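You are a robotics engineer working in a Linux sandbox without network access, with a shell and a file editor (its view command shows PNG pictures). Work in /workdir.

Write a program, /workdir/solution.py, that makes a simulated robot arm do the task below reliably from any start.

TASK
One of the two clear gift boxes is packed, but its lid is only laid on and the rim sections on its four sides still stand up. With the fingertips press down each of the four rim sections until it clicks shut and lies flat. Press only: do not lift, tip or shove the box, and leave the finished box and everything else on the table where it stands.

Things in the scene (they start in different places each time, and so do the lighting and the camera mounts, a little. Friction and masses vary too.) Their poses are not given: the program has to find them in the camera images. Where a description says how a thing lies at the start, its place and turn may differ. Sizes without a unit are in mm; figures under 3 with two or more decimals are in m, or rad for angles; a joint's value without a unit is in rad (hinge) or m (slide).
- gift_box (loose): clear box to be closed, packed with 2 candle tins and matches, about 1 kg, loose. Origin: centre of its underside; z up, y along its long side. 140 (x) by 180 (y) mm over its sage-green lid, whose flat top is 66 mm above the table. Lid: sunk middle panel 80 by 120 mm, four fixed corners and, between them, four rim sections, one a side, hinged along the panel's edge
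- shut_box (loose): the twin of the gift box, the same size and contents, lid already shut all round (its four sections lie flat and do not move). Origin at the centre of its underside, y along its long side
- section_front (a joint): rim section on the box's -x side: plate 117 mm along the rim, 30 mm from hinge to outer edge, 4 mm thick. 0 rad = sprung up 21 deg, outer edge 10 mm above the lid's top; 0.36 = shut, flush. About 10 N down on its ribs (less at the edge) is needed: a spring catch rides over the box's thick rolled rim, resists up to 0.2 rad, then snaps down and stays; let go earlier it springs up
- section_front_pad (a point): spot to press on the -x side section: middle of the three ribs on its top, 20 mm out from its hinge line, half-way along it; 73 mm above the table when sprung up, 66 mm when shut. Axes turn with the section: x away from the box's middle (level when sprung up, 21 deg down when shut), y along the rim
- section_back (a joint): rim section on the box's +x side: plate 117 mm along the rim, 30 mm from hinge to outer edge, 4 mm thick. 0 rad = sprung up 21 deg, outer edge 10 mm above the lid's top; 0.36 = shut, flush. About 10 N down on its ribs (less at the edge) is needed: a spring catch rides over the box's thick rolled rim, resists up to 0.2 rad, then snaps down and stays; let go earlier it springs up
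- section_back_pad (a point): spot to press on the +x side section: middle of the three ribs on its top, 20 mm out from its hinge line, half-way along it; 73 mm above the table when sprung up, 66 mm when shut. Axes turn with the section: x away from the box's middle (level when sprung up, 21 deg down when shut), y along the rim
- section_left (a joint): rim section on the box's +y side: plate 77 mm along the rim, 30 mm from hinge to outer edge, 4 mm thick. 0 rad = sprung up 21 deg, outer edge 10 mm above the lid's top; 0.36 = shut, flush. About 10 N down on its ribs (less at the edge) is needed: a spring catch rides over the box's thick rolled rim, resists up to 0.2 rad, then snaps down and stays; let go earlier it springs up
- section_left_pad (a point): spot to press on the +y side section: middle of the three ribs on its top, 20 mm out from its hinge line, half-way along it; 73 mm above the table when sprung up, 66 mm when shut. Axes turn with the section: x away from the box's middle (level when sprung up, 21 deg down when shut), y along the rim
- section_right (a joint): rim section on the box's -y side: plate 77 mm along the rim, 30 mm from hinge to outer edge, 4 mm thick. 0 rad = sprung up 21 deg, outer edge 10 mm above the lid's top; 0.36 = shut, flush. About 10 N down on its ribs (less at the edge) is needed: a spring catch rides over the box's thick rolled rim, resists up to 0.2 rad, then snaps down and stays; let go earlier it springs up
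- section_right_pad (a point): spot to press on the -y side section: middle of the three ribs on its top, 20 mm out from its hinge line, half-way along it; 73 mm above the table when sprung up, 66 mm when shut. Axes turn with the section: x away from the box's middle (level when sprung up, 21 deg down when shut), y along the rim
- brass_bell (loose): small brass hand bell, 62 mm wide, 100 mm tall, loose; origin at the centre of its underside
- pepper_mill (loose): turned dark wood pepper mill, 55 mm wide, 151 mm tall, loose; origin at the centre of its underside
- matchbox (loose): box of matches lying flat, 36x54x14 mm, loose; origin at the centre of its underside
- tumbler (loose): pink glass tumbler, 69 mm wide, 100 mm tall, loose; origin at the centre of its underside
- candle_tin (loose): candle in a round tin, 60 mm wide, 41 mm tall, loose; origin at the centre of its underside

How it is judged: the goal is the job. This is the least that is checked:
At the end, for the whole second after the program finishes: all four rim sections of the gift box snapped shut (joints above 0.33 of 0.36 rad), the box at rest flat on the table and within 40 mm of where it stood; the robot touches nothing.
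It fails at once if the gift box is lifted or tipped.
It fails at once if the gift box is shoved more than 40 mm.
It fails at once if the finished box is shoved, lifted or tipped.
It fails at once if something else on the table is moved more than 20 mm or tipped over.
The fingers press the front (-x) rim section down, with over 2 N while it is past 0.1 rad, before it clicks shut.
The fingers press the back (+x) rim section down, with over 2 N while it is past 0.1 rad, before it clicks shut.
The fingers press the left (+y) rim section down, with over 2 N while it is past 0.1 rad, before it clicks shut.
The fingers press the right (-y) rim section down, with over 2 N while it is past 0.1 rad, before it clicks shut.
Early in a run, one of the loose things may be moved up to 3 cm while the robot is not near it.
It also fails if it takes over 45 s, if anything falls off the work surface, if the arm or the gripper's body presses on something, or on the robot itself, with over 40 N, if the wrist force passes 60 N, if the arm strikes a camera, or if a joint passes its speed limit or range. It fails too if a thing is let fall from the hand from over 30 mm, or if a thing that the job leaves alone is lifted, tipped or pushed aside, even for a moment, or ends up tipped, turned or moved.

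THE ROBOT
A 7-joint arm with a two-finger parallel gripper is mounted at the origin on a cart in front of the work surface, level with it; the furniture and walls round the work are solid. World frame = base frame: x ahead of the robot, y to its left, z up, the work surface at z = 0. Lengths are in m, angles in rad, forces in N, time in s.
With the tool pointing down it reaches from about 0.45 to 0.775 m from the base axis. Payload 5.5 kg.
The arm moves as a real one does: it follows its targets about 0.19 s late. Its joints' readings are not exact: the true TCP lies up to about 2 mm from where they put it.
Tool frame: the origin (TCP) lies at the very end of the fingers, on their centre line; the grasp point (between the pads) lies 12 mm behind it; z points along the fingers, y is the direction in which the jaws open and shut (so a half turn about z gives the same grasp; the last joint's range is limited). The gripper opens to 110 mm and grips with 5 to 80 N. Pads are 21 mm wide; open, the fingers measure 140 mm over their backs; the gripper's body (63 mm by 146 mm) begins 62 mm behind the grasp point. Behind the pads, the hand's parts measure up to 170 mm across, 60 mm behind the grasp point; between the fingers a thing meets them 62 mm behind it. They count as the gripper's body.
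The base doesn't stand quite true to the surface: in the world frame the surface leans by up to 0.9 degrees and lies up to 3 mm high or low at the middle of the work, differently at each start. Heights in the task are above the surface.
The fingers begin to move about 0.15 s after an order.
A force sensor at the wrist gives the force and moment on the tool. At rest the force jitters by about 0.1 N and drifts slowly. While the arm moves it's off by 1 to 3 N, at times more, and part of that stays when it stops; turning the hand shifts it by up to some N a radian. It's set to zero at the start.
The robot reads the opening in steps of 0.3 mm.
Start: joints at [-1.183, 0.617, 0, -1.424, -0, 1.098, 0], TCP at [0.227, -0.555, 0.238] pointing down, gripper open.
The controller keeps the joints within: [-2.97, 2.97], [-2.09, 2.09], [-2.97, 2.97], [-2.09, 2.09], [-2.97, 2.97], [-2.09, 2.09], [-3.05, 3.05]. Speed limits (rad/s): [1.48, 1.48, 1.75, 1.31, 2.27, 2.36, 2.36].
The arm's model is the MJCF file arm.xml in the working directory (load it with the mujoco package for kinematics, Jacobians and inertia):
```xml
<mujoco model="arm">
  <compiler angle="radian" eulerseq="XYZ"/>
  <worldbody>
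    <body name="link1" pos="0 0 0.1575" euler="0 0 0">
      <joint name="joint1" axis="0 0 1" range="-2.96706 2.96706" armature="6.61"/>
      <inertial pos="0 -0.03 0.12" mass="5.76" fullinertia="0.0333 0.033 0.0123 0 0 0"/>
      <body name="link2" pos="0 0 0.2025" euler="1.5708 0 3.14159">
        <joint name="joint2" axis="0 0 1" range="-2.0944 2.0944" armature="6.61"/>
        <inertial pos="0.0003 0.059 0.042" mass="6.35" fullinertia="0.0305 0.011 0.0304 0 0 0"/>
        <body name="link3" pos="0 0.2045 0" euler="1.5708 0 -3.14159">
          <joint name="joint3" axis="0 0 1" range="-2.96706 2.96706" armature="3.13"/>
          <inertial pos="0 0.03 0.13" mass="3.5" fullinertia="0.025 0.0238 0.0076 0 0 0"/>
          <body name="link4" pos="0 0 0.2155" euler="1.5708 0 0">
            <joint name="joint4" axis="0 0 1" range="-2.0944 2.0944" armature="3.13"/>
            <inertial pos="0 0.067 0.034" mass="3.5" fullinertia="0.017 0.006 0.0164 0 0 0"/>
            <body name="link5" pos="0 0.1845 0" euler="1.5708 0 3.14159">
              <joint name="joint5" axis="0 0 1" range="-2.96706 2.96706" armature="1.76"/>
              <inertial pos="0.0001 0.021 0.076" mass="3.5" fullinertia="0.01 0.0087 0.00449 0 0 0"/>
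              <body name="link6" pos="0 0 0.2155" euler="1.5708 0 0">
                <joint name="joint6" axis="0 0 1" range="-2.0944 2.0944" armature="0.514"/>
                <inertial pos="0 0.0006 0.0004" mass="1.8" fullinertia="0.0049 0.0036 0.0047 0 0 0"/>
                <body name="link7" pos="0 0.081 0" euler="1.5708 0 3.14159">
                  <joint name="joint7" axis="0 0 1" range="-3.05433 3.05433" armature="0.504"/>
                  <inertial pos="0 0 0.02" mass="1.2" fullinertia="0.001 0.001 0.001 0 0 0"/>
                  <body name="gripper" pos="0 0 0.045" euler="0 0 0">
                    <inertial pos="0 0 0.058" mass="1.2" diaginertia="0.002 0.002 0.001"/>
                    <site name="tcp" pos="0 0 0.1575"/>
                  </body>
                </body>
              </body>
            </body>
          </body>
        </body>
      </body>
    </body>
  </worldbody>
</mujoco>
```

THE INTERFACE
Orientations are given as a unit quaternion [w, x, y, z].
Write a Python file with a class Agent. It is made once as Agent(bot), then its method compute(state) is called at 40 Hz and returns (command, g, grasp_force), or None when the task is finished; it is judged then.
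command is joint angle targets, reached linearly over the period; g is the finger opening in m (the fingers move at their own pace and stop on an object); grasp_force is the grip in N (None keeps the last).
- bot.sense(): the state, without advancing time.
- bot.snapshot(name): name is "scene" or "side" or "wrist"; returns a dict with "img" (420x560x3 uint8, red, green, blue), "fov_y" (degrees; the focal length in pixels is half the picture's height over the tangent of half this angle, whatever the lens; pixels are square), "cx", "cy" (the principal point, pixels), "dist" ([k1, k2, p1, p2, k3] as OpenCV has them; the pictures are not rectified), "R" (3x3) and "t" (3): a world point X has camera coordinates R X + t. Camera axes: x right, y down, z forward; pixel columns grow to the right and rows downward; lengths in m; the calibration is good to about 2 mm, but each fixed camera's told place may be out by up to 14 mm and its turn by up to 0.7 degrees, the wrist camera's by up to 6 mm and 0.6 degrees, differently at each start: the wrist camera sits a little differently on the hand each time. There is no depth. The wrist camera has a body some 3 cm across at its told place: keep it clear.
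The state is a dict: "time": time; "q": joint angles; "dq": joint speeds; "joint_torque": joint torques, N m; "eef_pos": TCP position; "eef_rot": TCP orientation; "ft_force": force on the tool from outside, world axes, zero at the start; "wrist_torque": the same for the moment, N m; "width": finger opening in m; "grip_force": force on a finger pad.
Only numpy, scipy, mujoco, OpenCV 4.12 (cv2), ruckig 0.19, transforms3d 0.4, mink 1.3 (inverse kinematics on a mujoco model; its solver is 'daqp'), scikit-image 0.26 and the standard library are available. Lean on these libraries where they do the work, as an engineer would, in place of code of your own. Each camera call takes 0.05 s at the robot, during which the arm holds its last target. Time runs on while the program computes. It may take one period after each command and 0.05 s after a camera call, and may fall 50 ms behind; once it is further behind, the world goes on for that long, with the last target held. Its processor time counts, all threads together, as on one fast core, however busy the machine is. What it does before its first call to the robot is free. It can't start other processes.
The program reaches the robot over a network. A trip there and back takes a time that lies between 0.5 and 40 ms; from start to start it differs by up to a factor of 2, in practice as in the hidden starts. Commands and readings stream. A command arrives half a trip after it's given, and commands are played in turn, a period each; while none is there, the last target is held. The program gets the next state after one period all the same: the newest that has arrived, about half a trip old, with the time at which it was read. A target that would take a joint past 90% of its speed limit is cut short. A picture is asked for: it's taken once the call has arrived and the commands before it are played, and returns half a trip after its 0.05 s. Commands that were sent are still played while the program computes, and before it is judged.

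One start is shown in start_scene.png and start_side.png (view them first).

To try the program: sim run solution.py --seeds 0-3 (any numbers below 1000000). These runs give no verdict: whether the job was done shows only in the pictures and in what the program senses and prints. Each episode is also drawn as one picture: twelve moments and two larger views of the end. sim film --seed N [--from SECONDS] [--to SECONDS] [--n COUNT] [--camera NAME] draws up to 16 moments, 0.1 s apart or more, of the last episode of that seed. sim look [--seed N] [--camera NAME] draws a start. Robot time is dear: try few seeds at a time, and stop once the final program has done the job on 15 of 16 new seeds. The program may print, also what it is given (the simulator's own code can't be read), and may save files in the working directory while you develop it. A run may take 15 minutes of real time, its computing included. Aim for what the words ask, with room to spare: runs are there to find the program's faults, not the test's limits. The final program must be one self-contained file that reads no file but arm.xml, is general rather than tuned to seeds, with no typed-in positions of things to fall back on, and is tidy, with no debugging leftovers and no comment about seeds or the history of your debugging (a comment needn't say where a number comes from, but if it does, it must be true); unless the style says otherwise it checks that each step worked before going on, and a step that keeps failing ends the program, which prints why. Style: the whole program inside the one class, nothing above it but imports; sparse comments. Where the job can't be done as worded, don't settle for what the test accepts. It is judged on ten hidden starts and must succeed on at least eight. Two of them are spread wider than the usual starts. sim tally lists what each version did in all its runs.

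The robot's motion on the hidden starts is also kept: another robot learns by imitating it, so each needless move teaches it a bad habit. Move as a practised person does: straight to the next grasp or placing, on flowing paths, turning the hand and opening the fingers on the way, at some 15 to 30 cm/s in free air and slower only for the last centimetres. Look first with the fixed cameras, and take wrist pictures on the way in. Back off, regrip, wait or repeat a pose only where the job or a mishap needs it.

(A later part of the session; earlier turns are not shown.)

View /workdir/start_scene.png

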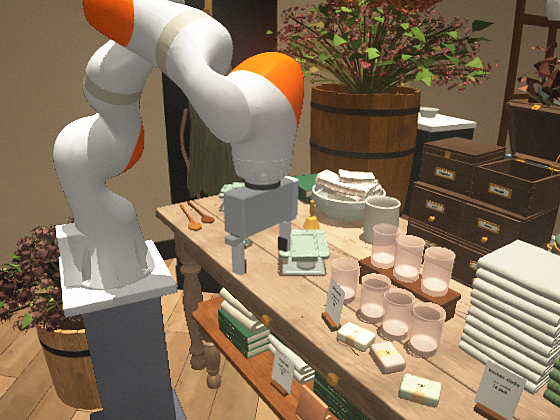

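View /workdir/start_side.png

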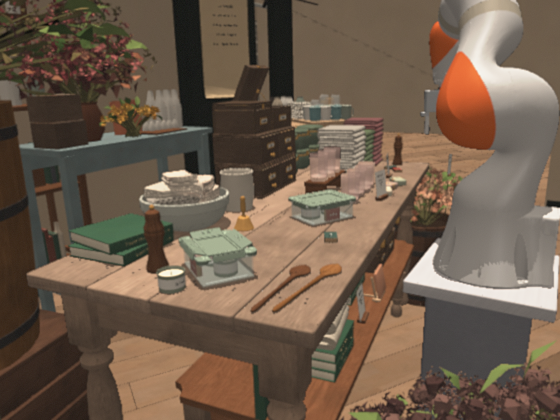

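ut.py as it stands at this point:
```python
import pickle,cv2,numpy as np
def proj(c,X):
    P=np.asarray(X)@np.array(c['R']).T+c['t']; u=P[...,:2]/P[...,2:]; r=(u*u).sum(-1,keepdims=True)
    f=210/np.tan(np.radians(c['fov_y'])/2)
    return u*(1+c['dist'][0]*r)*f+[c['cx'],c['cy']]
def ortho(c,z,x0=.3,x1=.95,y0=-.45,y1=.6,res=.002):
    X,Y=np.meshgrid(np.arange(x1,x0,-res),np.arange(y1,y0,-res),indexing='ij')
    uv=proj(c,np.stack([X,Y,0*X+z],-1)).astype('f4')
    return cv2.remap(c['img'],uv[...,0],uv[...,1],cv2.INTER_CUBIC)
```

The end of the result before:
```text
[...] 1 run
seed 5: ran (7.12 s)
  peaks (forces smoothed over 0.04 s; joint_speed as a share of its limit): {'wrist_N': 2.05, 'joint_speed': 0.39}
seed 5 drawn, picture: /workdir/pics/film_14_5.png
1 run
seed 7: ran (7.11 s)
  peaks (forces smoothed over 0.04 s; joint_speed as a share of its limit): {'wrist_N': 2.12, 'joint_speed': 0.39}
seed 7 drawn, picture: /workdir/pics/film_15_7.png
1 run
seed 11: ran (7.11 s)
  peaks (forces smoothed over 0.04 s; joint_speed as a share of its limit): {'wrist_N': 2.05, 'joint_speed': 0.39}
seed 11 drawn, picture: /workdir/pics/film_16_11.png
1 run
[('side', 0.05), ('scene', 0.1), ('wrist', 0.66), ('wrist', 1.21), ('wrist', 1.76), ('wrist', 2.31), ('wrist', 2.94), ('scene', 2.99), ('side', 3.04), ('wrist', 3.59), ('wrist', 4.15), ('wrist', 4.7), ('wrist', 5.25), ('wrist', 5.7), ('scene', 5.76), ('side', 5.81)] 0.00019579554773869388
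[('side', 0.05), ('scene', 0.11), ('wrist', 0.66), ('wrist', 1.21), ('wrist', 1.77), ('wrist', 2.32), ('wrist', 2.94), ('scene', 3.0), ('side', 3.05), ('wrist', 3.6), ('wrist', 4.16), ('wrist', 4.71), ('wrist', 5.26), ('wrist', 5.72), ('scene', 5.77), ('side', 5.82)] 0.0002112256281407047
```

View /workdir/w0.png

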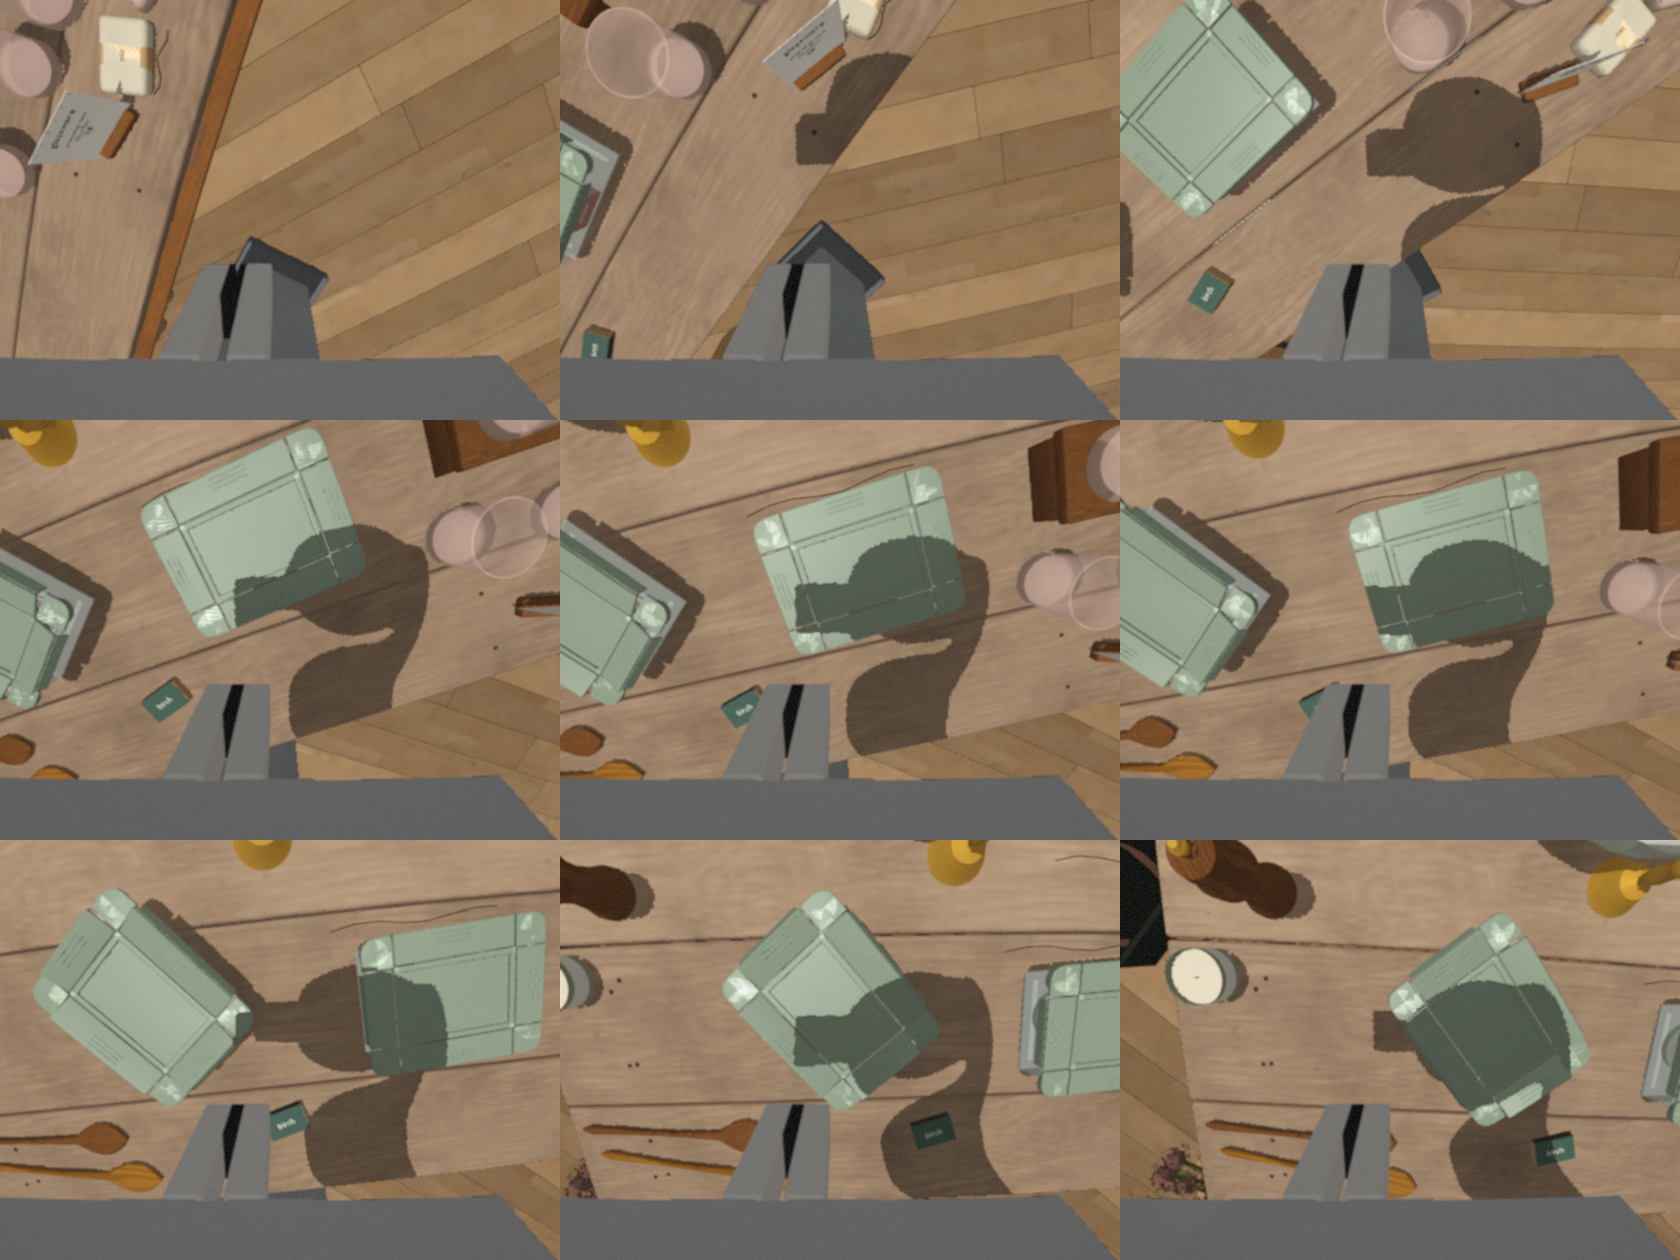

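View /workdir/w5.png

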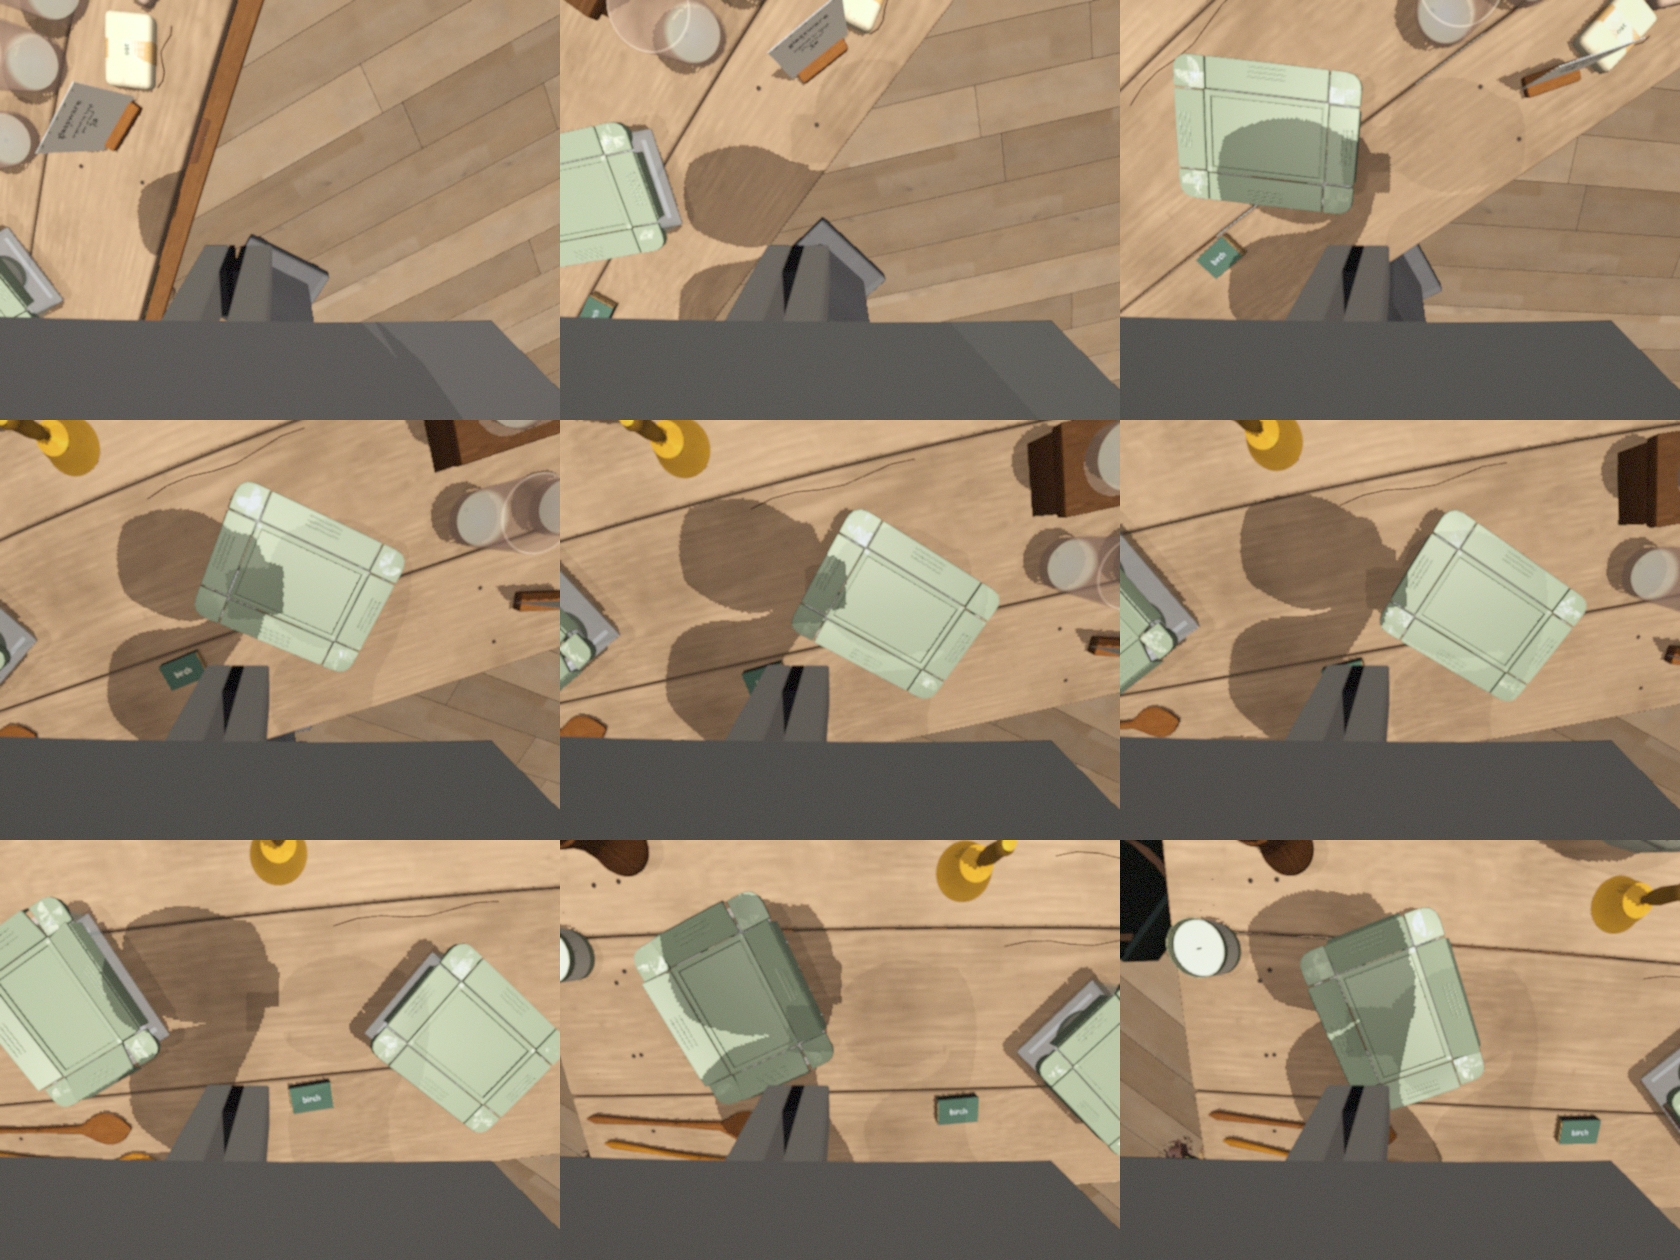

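```bash
cd /workdir; python - <<'E'
from ut import *
def ch(im):
    f=np.log(cv2.GaussianBlur(im.astype('f4'),(0,0),.5)+8)
    return f[...,1]-f[...,0], f[...,1]-f[...,2]
def vis(im):
    a,b=ch(im)
    return np.hstack([im[...,::-1]]+[cv2.applyColorMap(np.clip((x+.3)/.6*255,0,255).astype('u1'),cv2.COLORMAP_JET) for x in (a,b)])
rows=[]
for s in (0,5,7,10,11):
    d=pickle.load(open(f'data/s{s}.pkl','rb'))
    rows.append(cv2.resize(vis(d['side']['img'][170:310,120:400]),None,fx=2,fy=2,interpolation=0))
cv2.imwrite('o.png',np.vstack(rows))
P,L=pickle.load(open(f'data/v5.pkl','rb'));Q,L=pickle.load(open(f'data/v0.pkl','rb'))
a=cv2.resize(P[9]['img'][40:280,0:260,::-1],None,fx=3,fy=3,interpolation=2)
b=cv2.resize(Q[9]['img'][40:280,20:280,::-1],None,fx=3,fy=3,interpolation=2)
cv2.imwrite('z.png',np.vstack([np.hstack([a,b]),cv2.resize(vis(Q[11]['img']),(1560,390))]))
E
```

View /workdir/o.png

View /workdir/z.png

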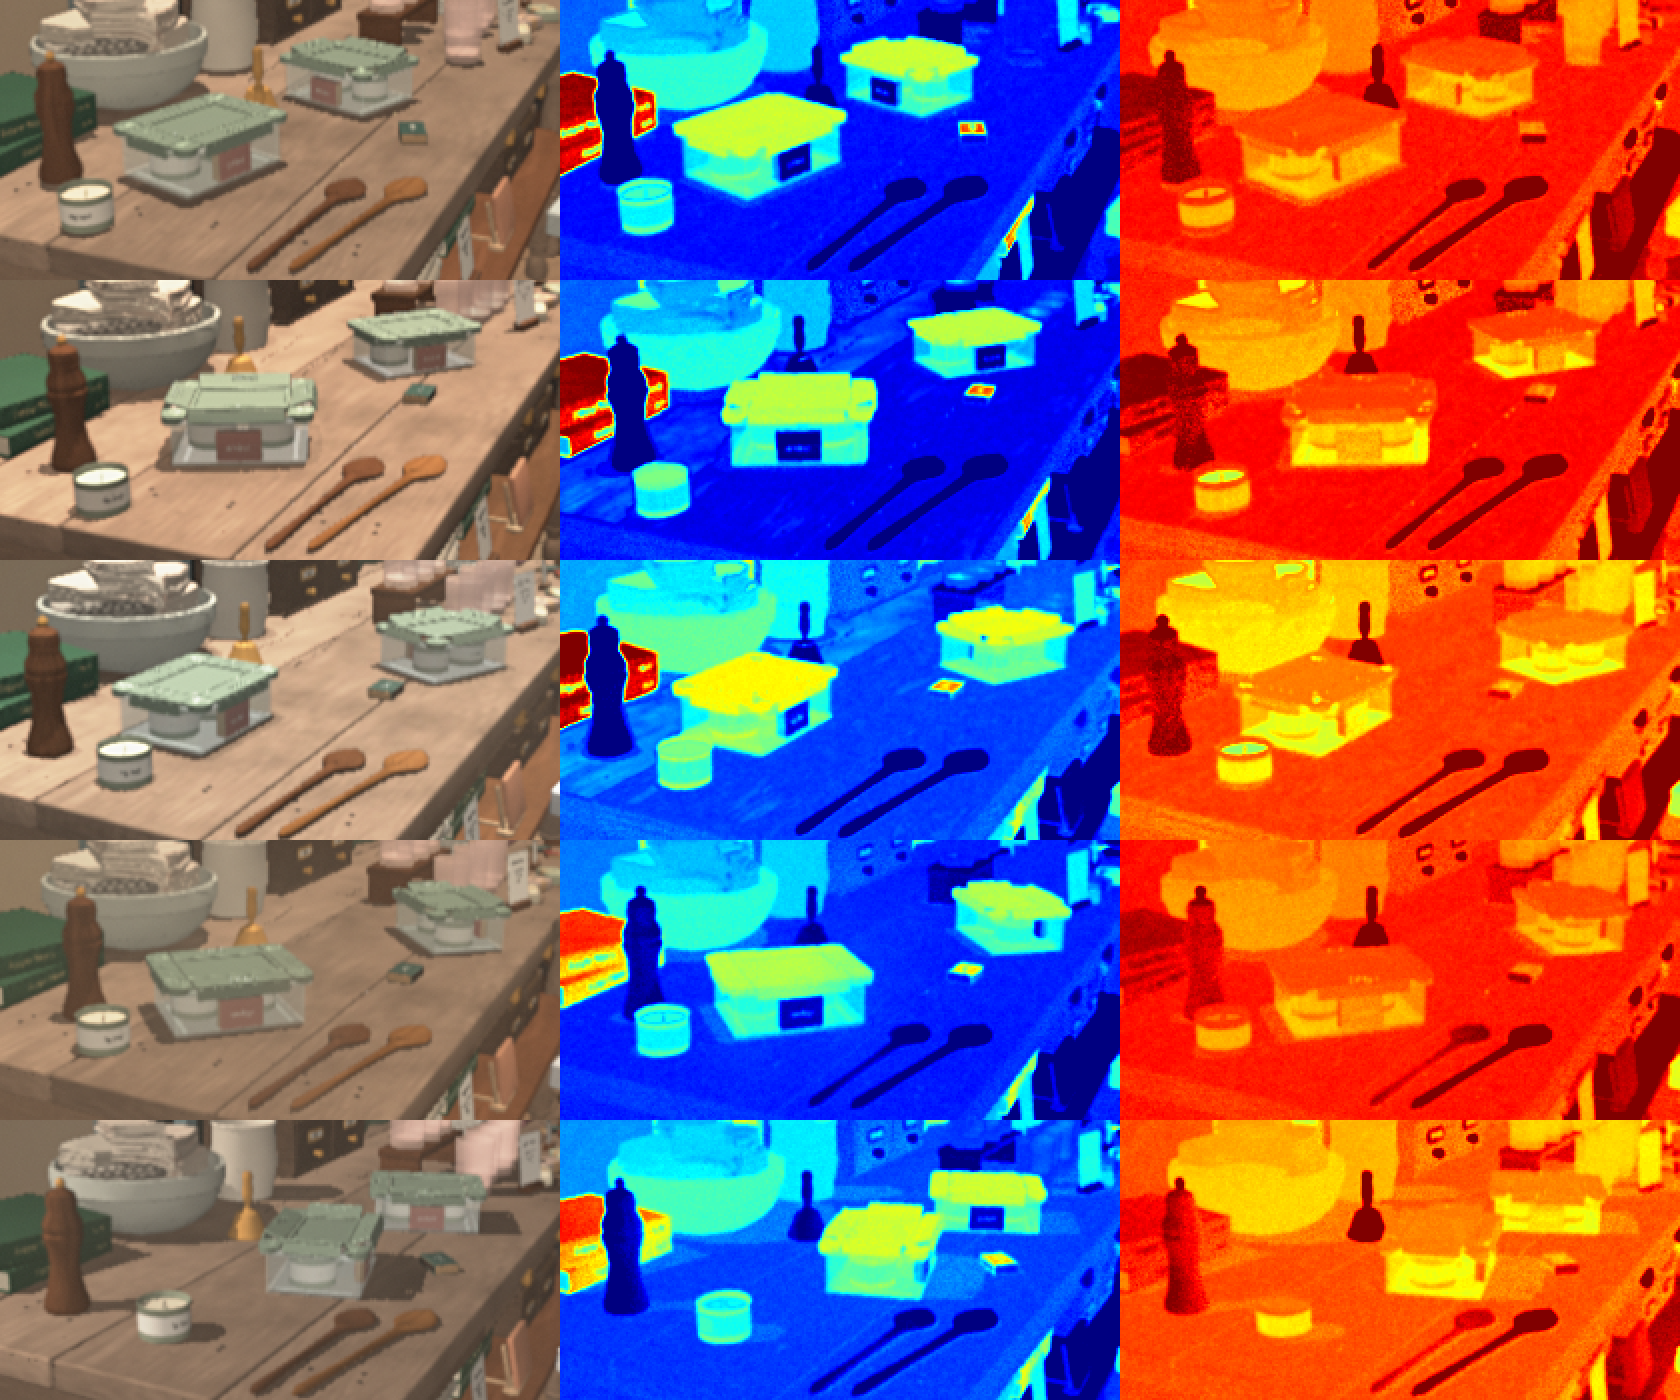

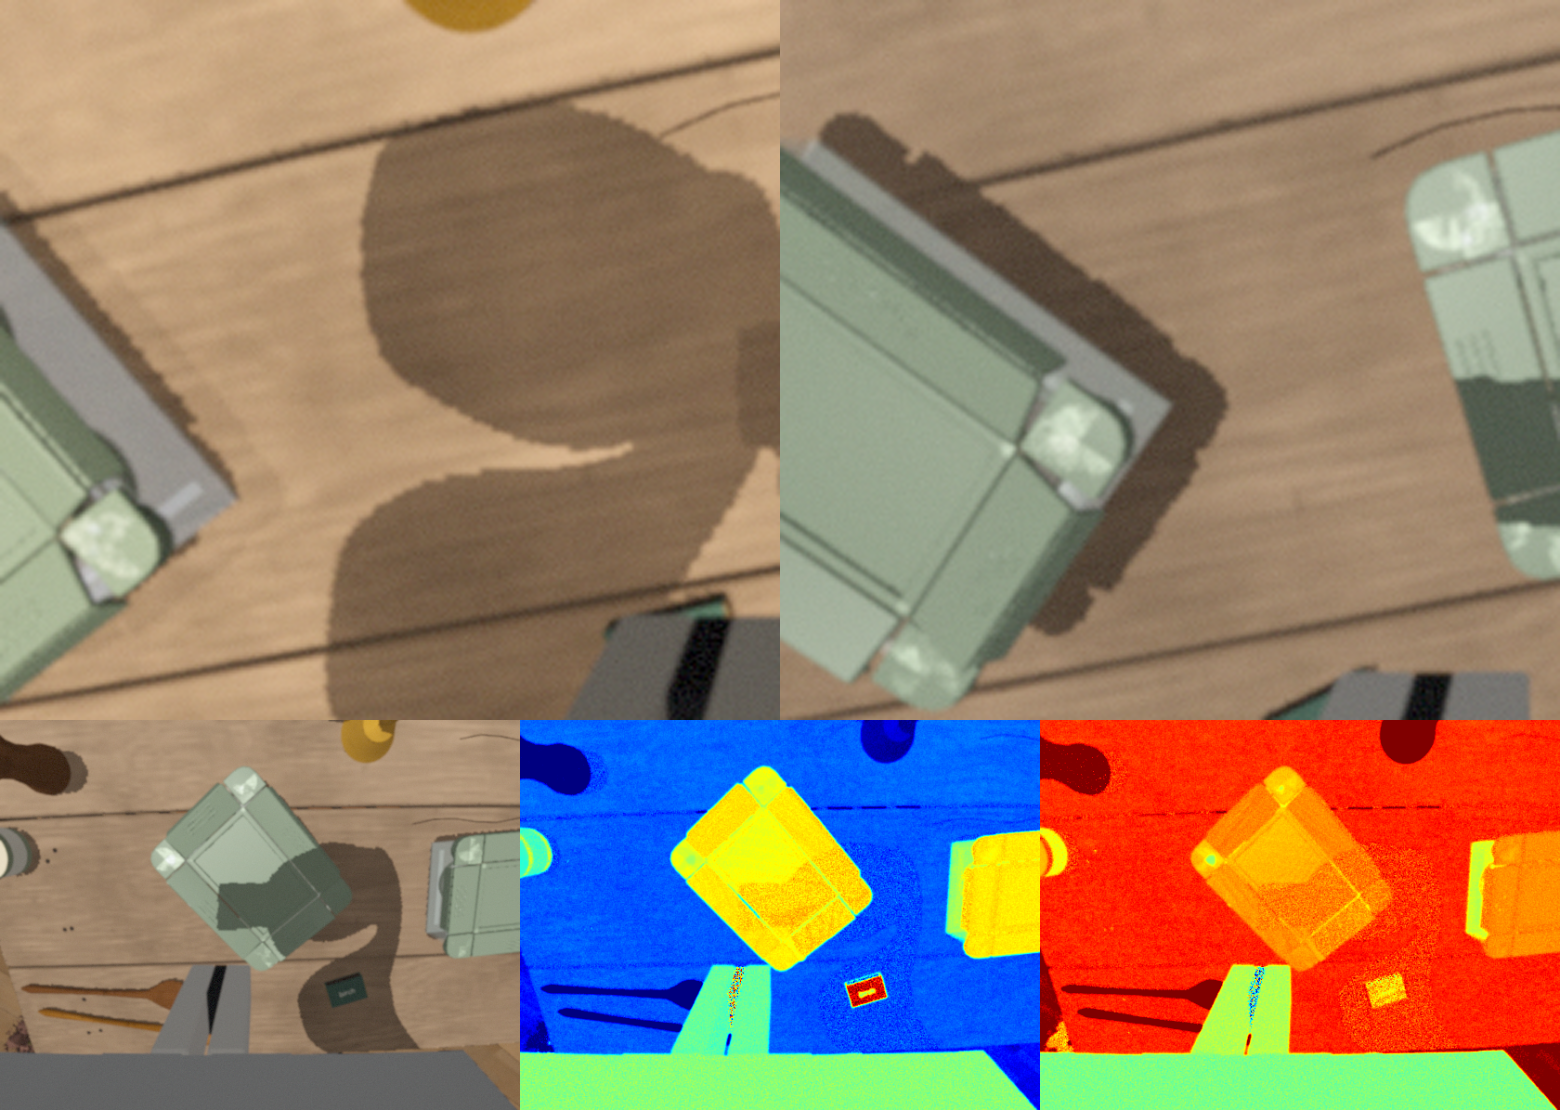

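```bash
cd /workdir; python - <<'E'
from ut import *
import glob
def ch(im):
    f=np.log(cv2.GaussianBlur(im.astype('f4'),(0,0),.6)+4)
    return f[...,1]-f[...,0], f[...,1]-f[...,2]
def vis(im):
    a,b=ch(im)
    g=np.clip((a+b)/.4,0,1)*(a>-.1)
    return cv2.applyColorMap((g*255).astype('u1'),cv2.COLORMAP_JET)
T=[]
for s in range(12):
    d=pickle.load(open(f'data/s{s}.pkl','rb'))
    T.append(cv2.resize(vis(d['side']['img'][170:310,120:400]),None,fx=2,fy=2,interpolation=0))
for s in (0,7,11):
    P,L=pickle.load(open(f'data/v{s}.pkl','rb'));T.append(vis(P[10]['img'][:280]))
for s in (0,7,11):
    d=pickle.load(open(f'data/s{s}.pkl','rb'));T.append(cv2.resize(vis(d['scene']['img'][170:310,160:440]),None,fx=2,fy=2,interpolation=0))
cv2.imwrite('o.png',np.vstack([np.hstack(T[i:i+3]) for i in range(0,18,3)]))
E
```

View /workdir/o.png

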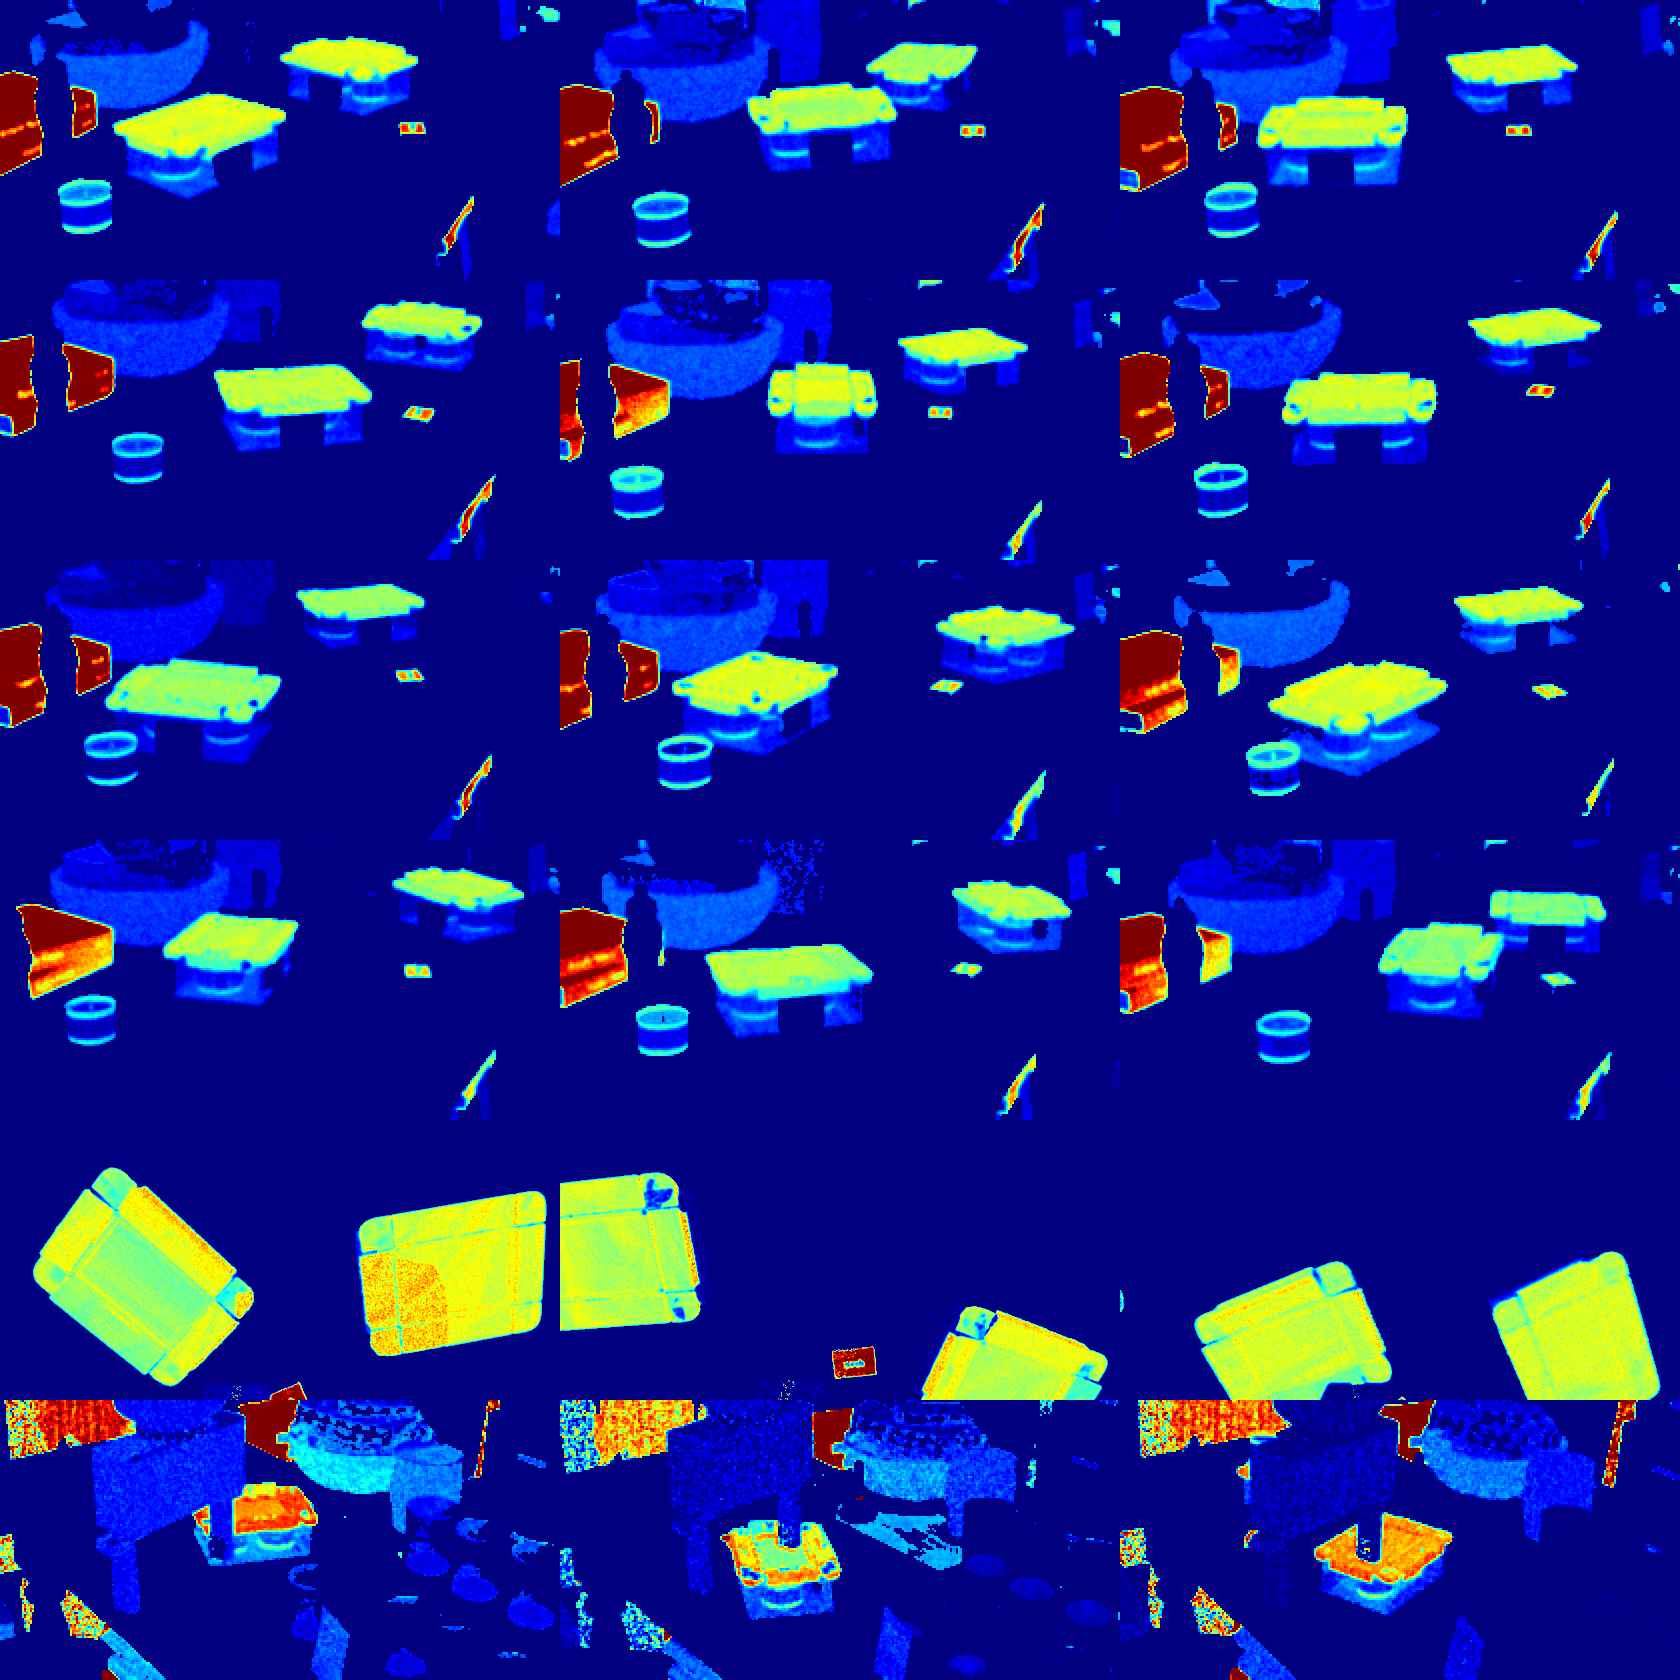

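```bash
cd /workdir; cat > geo.py <<'E'
from ut import *
from scipy.optimize import least_squares
import time
def green(img):
    f=np.log(img.astype('f4')+4); a=f[...,1]-f[...,0]; s=a+f[...,1]-f[...,2]
    s=cv2.GaussianBlur(s,(0,0),.6);a=cv2.GaussianBlur(a,(0,0),.6)
    return (np.clip((s-.07)/.1,0,1)*(a>-.1)*np.clip((.42-s)/.05,0,1)).astype('f4')
def parts(lift,G):
    skirt,cth,cr,out,hz,cg=G
    P=[np.array([[sx*.04,sy*.06,z] for sx in(-1,1) for sy in(-1,1) for z in(-.004,0)])]
    an=np.linspace(0,np.pi/2,5)
    for sx in(-1,1):
        for sy in(-1,1):
            o=[(.04,.06),(.07+cg,.06),(.04,.09+cg)]+[(.07+cg-cr+cr*np.cos(a),.09+cg-cr+cr*np.sin(a)) for a in an]
            P.append(np.array([[sx*x,sy*y,z] for x,y in o for z in(-cth,0)]))
    c,s=np.cos(.36*lift),np.sin(.36*lift)
    for n,h,l in(((1,0),.04,.0585),((-1,0),.04,.0585),((0,1),.06,.0385),((0,-1),.06,.0385)):
        n=np.array(n);t=np.array([-n[1],n[0]])
        for prof in([(0,0),(0,-.004),(.03+out,0),(.03+out,-.004)],[(.027,0),(.027,-skirt),(.03+out,0),(.03+out,-skirt)]):
            P.append(np.array([[*(n*(h+u*c-(v+hz)*s)+t*l*e),u*s+(v+hz)*c-hz] for u,v in prof for e in(-1,1)]))
    return P
G0=[.016,.010,.015,0,.002,0]
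def render(cam,p,G,org,sc,N=128):
    P=parts(p[4],G);c,s=np.cos(p[3]),np.sin(p[3])
    X=np.vstack(P)@np.array([[c,s,0],[-s,c,0],[0,0,1]])+p[:3]
    uv=np.round((((proj(cam,X)-org)*sc+.5)*3-.5)*16).astype('i4')
    im=np.zeros((N*3,N*3),'u1');i=0
    for q in P:
        cv2.fillConvexPoly(im,cv2.convexHull(uv[i:i+len(q)]),255,8,4);i+=len(q)
    return cv2.GaussianBlur(cv2.resize(im,(N,N),interpolation=cv2.INTER_AREA).astype('f4')/255,(0,0),.8)
def window(cam,p,N=128):
    d=(np.array(cam['R'])@p[:3]+cam['t'])[2];f=210/np.tan(np.radians(cam['fov_y'])/2)
    sc=N/(.3*f/d);org=proj(cam,p[:3])-N/2/sc
    M=np.array([[sc,0,-org[0]*sc],[0,sc,-org[1]*sc]])
    g=cv2.GaussianBlur(green(cam['img']),(0,0),max(.3,.6/sc-.3))
    v=np.ones((420,560),'f4')
    if cam.get('name')=='wrist': v[310:]=0;v[235:,150:290]=0
    return org,sc,cv2.warpAffine(g,M,(N,N)),cv2.warpAffine(v,M,(N,N))
ST=np.array([.001,.001,.001,.015,.1])
def fit(cam,p,G=G0):
    org,sc,g,v=window(cam,p)
    f=lambda x:((render(cam,x,G,org,sc)-g)*v).ravel()
    def J(x):
        r=f(x);return np.stack([(f(x+d)-r)/d.sum() for d in np.diag(ST)],1)
    r=least_squares(f,p,J,x_scale=ST*10,max_nfev=20,loss='soft_l1',f_scale=.3)
    return r.x,r.cost,r.fun.reshape(128,128)
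def coarse(cam,n=2):
    res=.005;X,Y=np.meshgrid(np.arange(.25,.95,res),np.arange(-.55,.65,res),indexing='ij')
    uv=proj(cam,np.stack([X,Y,0*X+.063],-1)).astype('f4')
    g=green(cam['img'])*2-1
    if cam.get('name')=='wrist': g[310:]=0;g[235:,150:290]=0
    m=cv2.remap(g,uv[...,0],uv[...,1],1)
    u,w=np.meshgrid(*[np.arange(-28,29)*res]*2,indexing='ij');S=[];A=np.arange(0,np.pi,np.pi/18)
    for a in A:
        d=np.maximum(abs(u*np.cos(a)+w*np.sin(a))-.072,abs(-u*np.sin(a)+w*np.cos(a))-.092)
        k=(d<0)/(d<0).sum()-.5*((d>0)&(d<.025))/((d>0)&(d<.025)).sum()
        S.append(cv2.filter2D(m,-1,k.astype('f4'),borderType=0))
    S=np.array(S);o=[]
    for _ in range(n):
        a,i,j=np.unravel_index(S.argmax(),S.shape);o.append((np.array([X[i,j],Y[i,j],.066,A[a],.5]),S.max()))
        S[:,np.hypot(X-X[i,j],Y-Y[i,j])<.17]=-9
    return o
if __name__=='__main__':
    np.set_printoptions(precision=4,suppress=True,linewidth=150)
    D=[];T=[]
    for s in (0,5,7,11):
        P,L=pickle.load(open(f'data/v{s}.pkl','rb'));print('seed',s)
        for k,c in enumerate(P):
            if c['name']=='scene' or (c['name']=='side' and k):continue
            for p,sc in coarse(c):
                if sc<1.:continue
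                p,_,_=fit(c,p);x,co,r=fit(c,p);print(k,c['name'],round(sc,2),x,round(co,1));D.append((c,x));T.append(r)
    pickle.dump(D,open('data/D.pkl','wb'))
    T=(T+[0*T[0]]*60)[:60]
    cv2.imwrite('o.png',np.vstack([np.hstack(T[i:i+12]) for i in range(0,60,12)])*127+128)
E
python geo.py
```

View /workdir/o.png

```text
seed 0
0 side 1.22 [ 0.5371 -0.1071  0.0679  0.2975 -0.5591] 418.9
0 side 1.15 [0.5575 0.1364 0.0511 2.4071 0.6425] 197.7
4 wrist 1.21 [ 0.5728 -0.1746  0.0694  0.1936  0.0772] 5.6
5 wrist 1.36 [ 0.5713 -0.1757  0.0673  0.1951  0.3977] 9.0
6 wrist 1.36 [ 0.5709 -0.1758  0.0681  0.199  -0.0902] 6.0
9 wrist 1.36 [ 0.5707 -0.1762  0.0671  0.199  -0.078 ] 7.9
10 wrist 1.38 [ 0.57   -0.1781  0.0644  0.2006  0.0734] 7.1
10 wrist 1.21 [0.5562 0.1309 0.0731 2.3986 1.0269] 12.3
11 wrist 1.26 [0.5555 0.1308 0.071  2.3961 1.1865] 33.6
12 wrist 1.36 [0.5548 0.1302 0.0701 2.3982 1.1065] 16.1
13 wrist 1.36 [0.5548 0.1302 0.07   2.3966 1.1072] 13.4
seed 5
0 side 1.15 [0.542  0.2268 0.0678 2.1217 0.6312] 47.2
0 side 1.14 [ 0.5267 -0.2221  0.0541  2.5506 -0.1052] 156.1
4 wrist 1.26 [ 0.5221 -0.2089  0.0593  2.519  -0.0143] 39.3
5 wrist 1.23 [ 0.5209 -0.2072  0.0591  2.5206  0.0198] 34.7
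6 wrist 1.25 [ 0.5207 -0.2065  0.0588  2.5208 -0.009 ] 21.7
9 wrist 1.28 [ 0.5202 -0.2067  0.0587  2.5223  0.0065] 17.2
10 wrist 1.23 [ 0.5182 -0.208   0.0583  2.5199 -0.0372] 22.7
10 wrist 1.13 [0.5484 0.2269 0.0651 2.1009 0.8914] 15.3
11 wrist 1.21 [0.5471 0.2271 0.065  2.0991 1.0427] 16.2
12 wrist 1.2 [0.546  0.2272 0.0648 2.1009 1.0557] 22.2
13 wrist 1.21 [0.5458 0.2273 0.0648 2.1004 1.0641] 27.3
seed 7
0 side 1.04 [ 0.4552 -0.1847  0.0691  1.6497  0.338 ] 195.3
0 side 1.04 [0.5893 0.2463 0.0714 1.7174 0.3211] 197.9
4 wrist 1.08 [ 0.45   -0.1951  0.0662  2.8188  1.2881] 29.4
5 wrist 1.06 [ 0.4493 -0.1948  0.0655  2.8207  0.9625] 15.3
9 wrist 1.05 [ 0.449  -0.1951  0.0649  2.8183  1.1764] 16.0
10 wrist 1.09 [ 0.4479 -0.1969  0.0644  2.8171  0.955 ] 17.4
11 wrist 1.27 [0.5823 0.2346 0.0697 0.0894 0.0718] 54.6
12 wrist 1.27 [0.5821 0.2337 0.0691 0.0874 0.1206] 48.6
13 wrist 1.27 [ 0.582   0.2337  0.0698  0.0875 -0.0008] 46.2
seed 11
0 side 1.13 [ 0.5238 -0.2059  0.0673  2.083  -0.1299] 358.8
0 side 1.11 [0.5071 0.1188 0.071  0.4132 0.7073] 189.9
4 wrist 1.23 [ 0.4914 -0.1967  0.0603  2.0657 -0.0774] 64.5
5 wrist 1.25 [ 0.4915 -0.1992  0.0617  2.0657  0.2043] 4.4
6 wrist 1.26 [ 0.4896 -0.2015  0.062   2.061   0.0554] 4.7
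9 wrist 1.31 [ 0.4891 -0.2001  0.0612  2.0612  0.0971] 4.3
9 wrist 1.09 [0.4868 0.1113 0.0648 0.3772 0.0707] 12.5
10 wrist 1.32 [ 0.489  -0.2011  0.0623  2.0618  0.0041] 4.5
12 wrist 1.19 [0.4848 0.1083 0.0626 0.3792 0.9156] 9.2
13 wrist 1.19 [0.4849 0.1077 0.063  0.3786 0.9437] 8.6
[ WARN:0@25.539] global loadsave.cpp:1063 imwrite_ Unsupported depth image for selected encoder is fallbacked to CV_8U.
```

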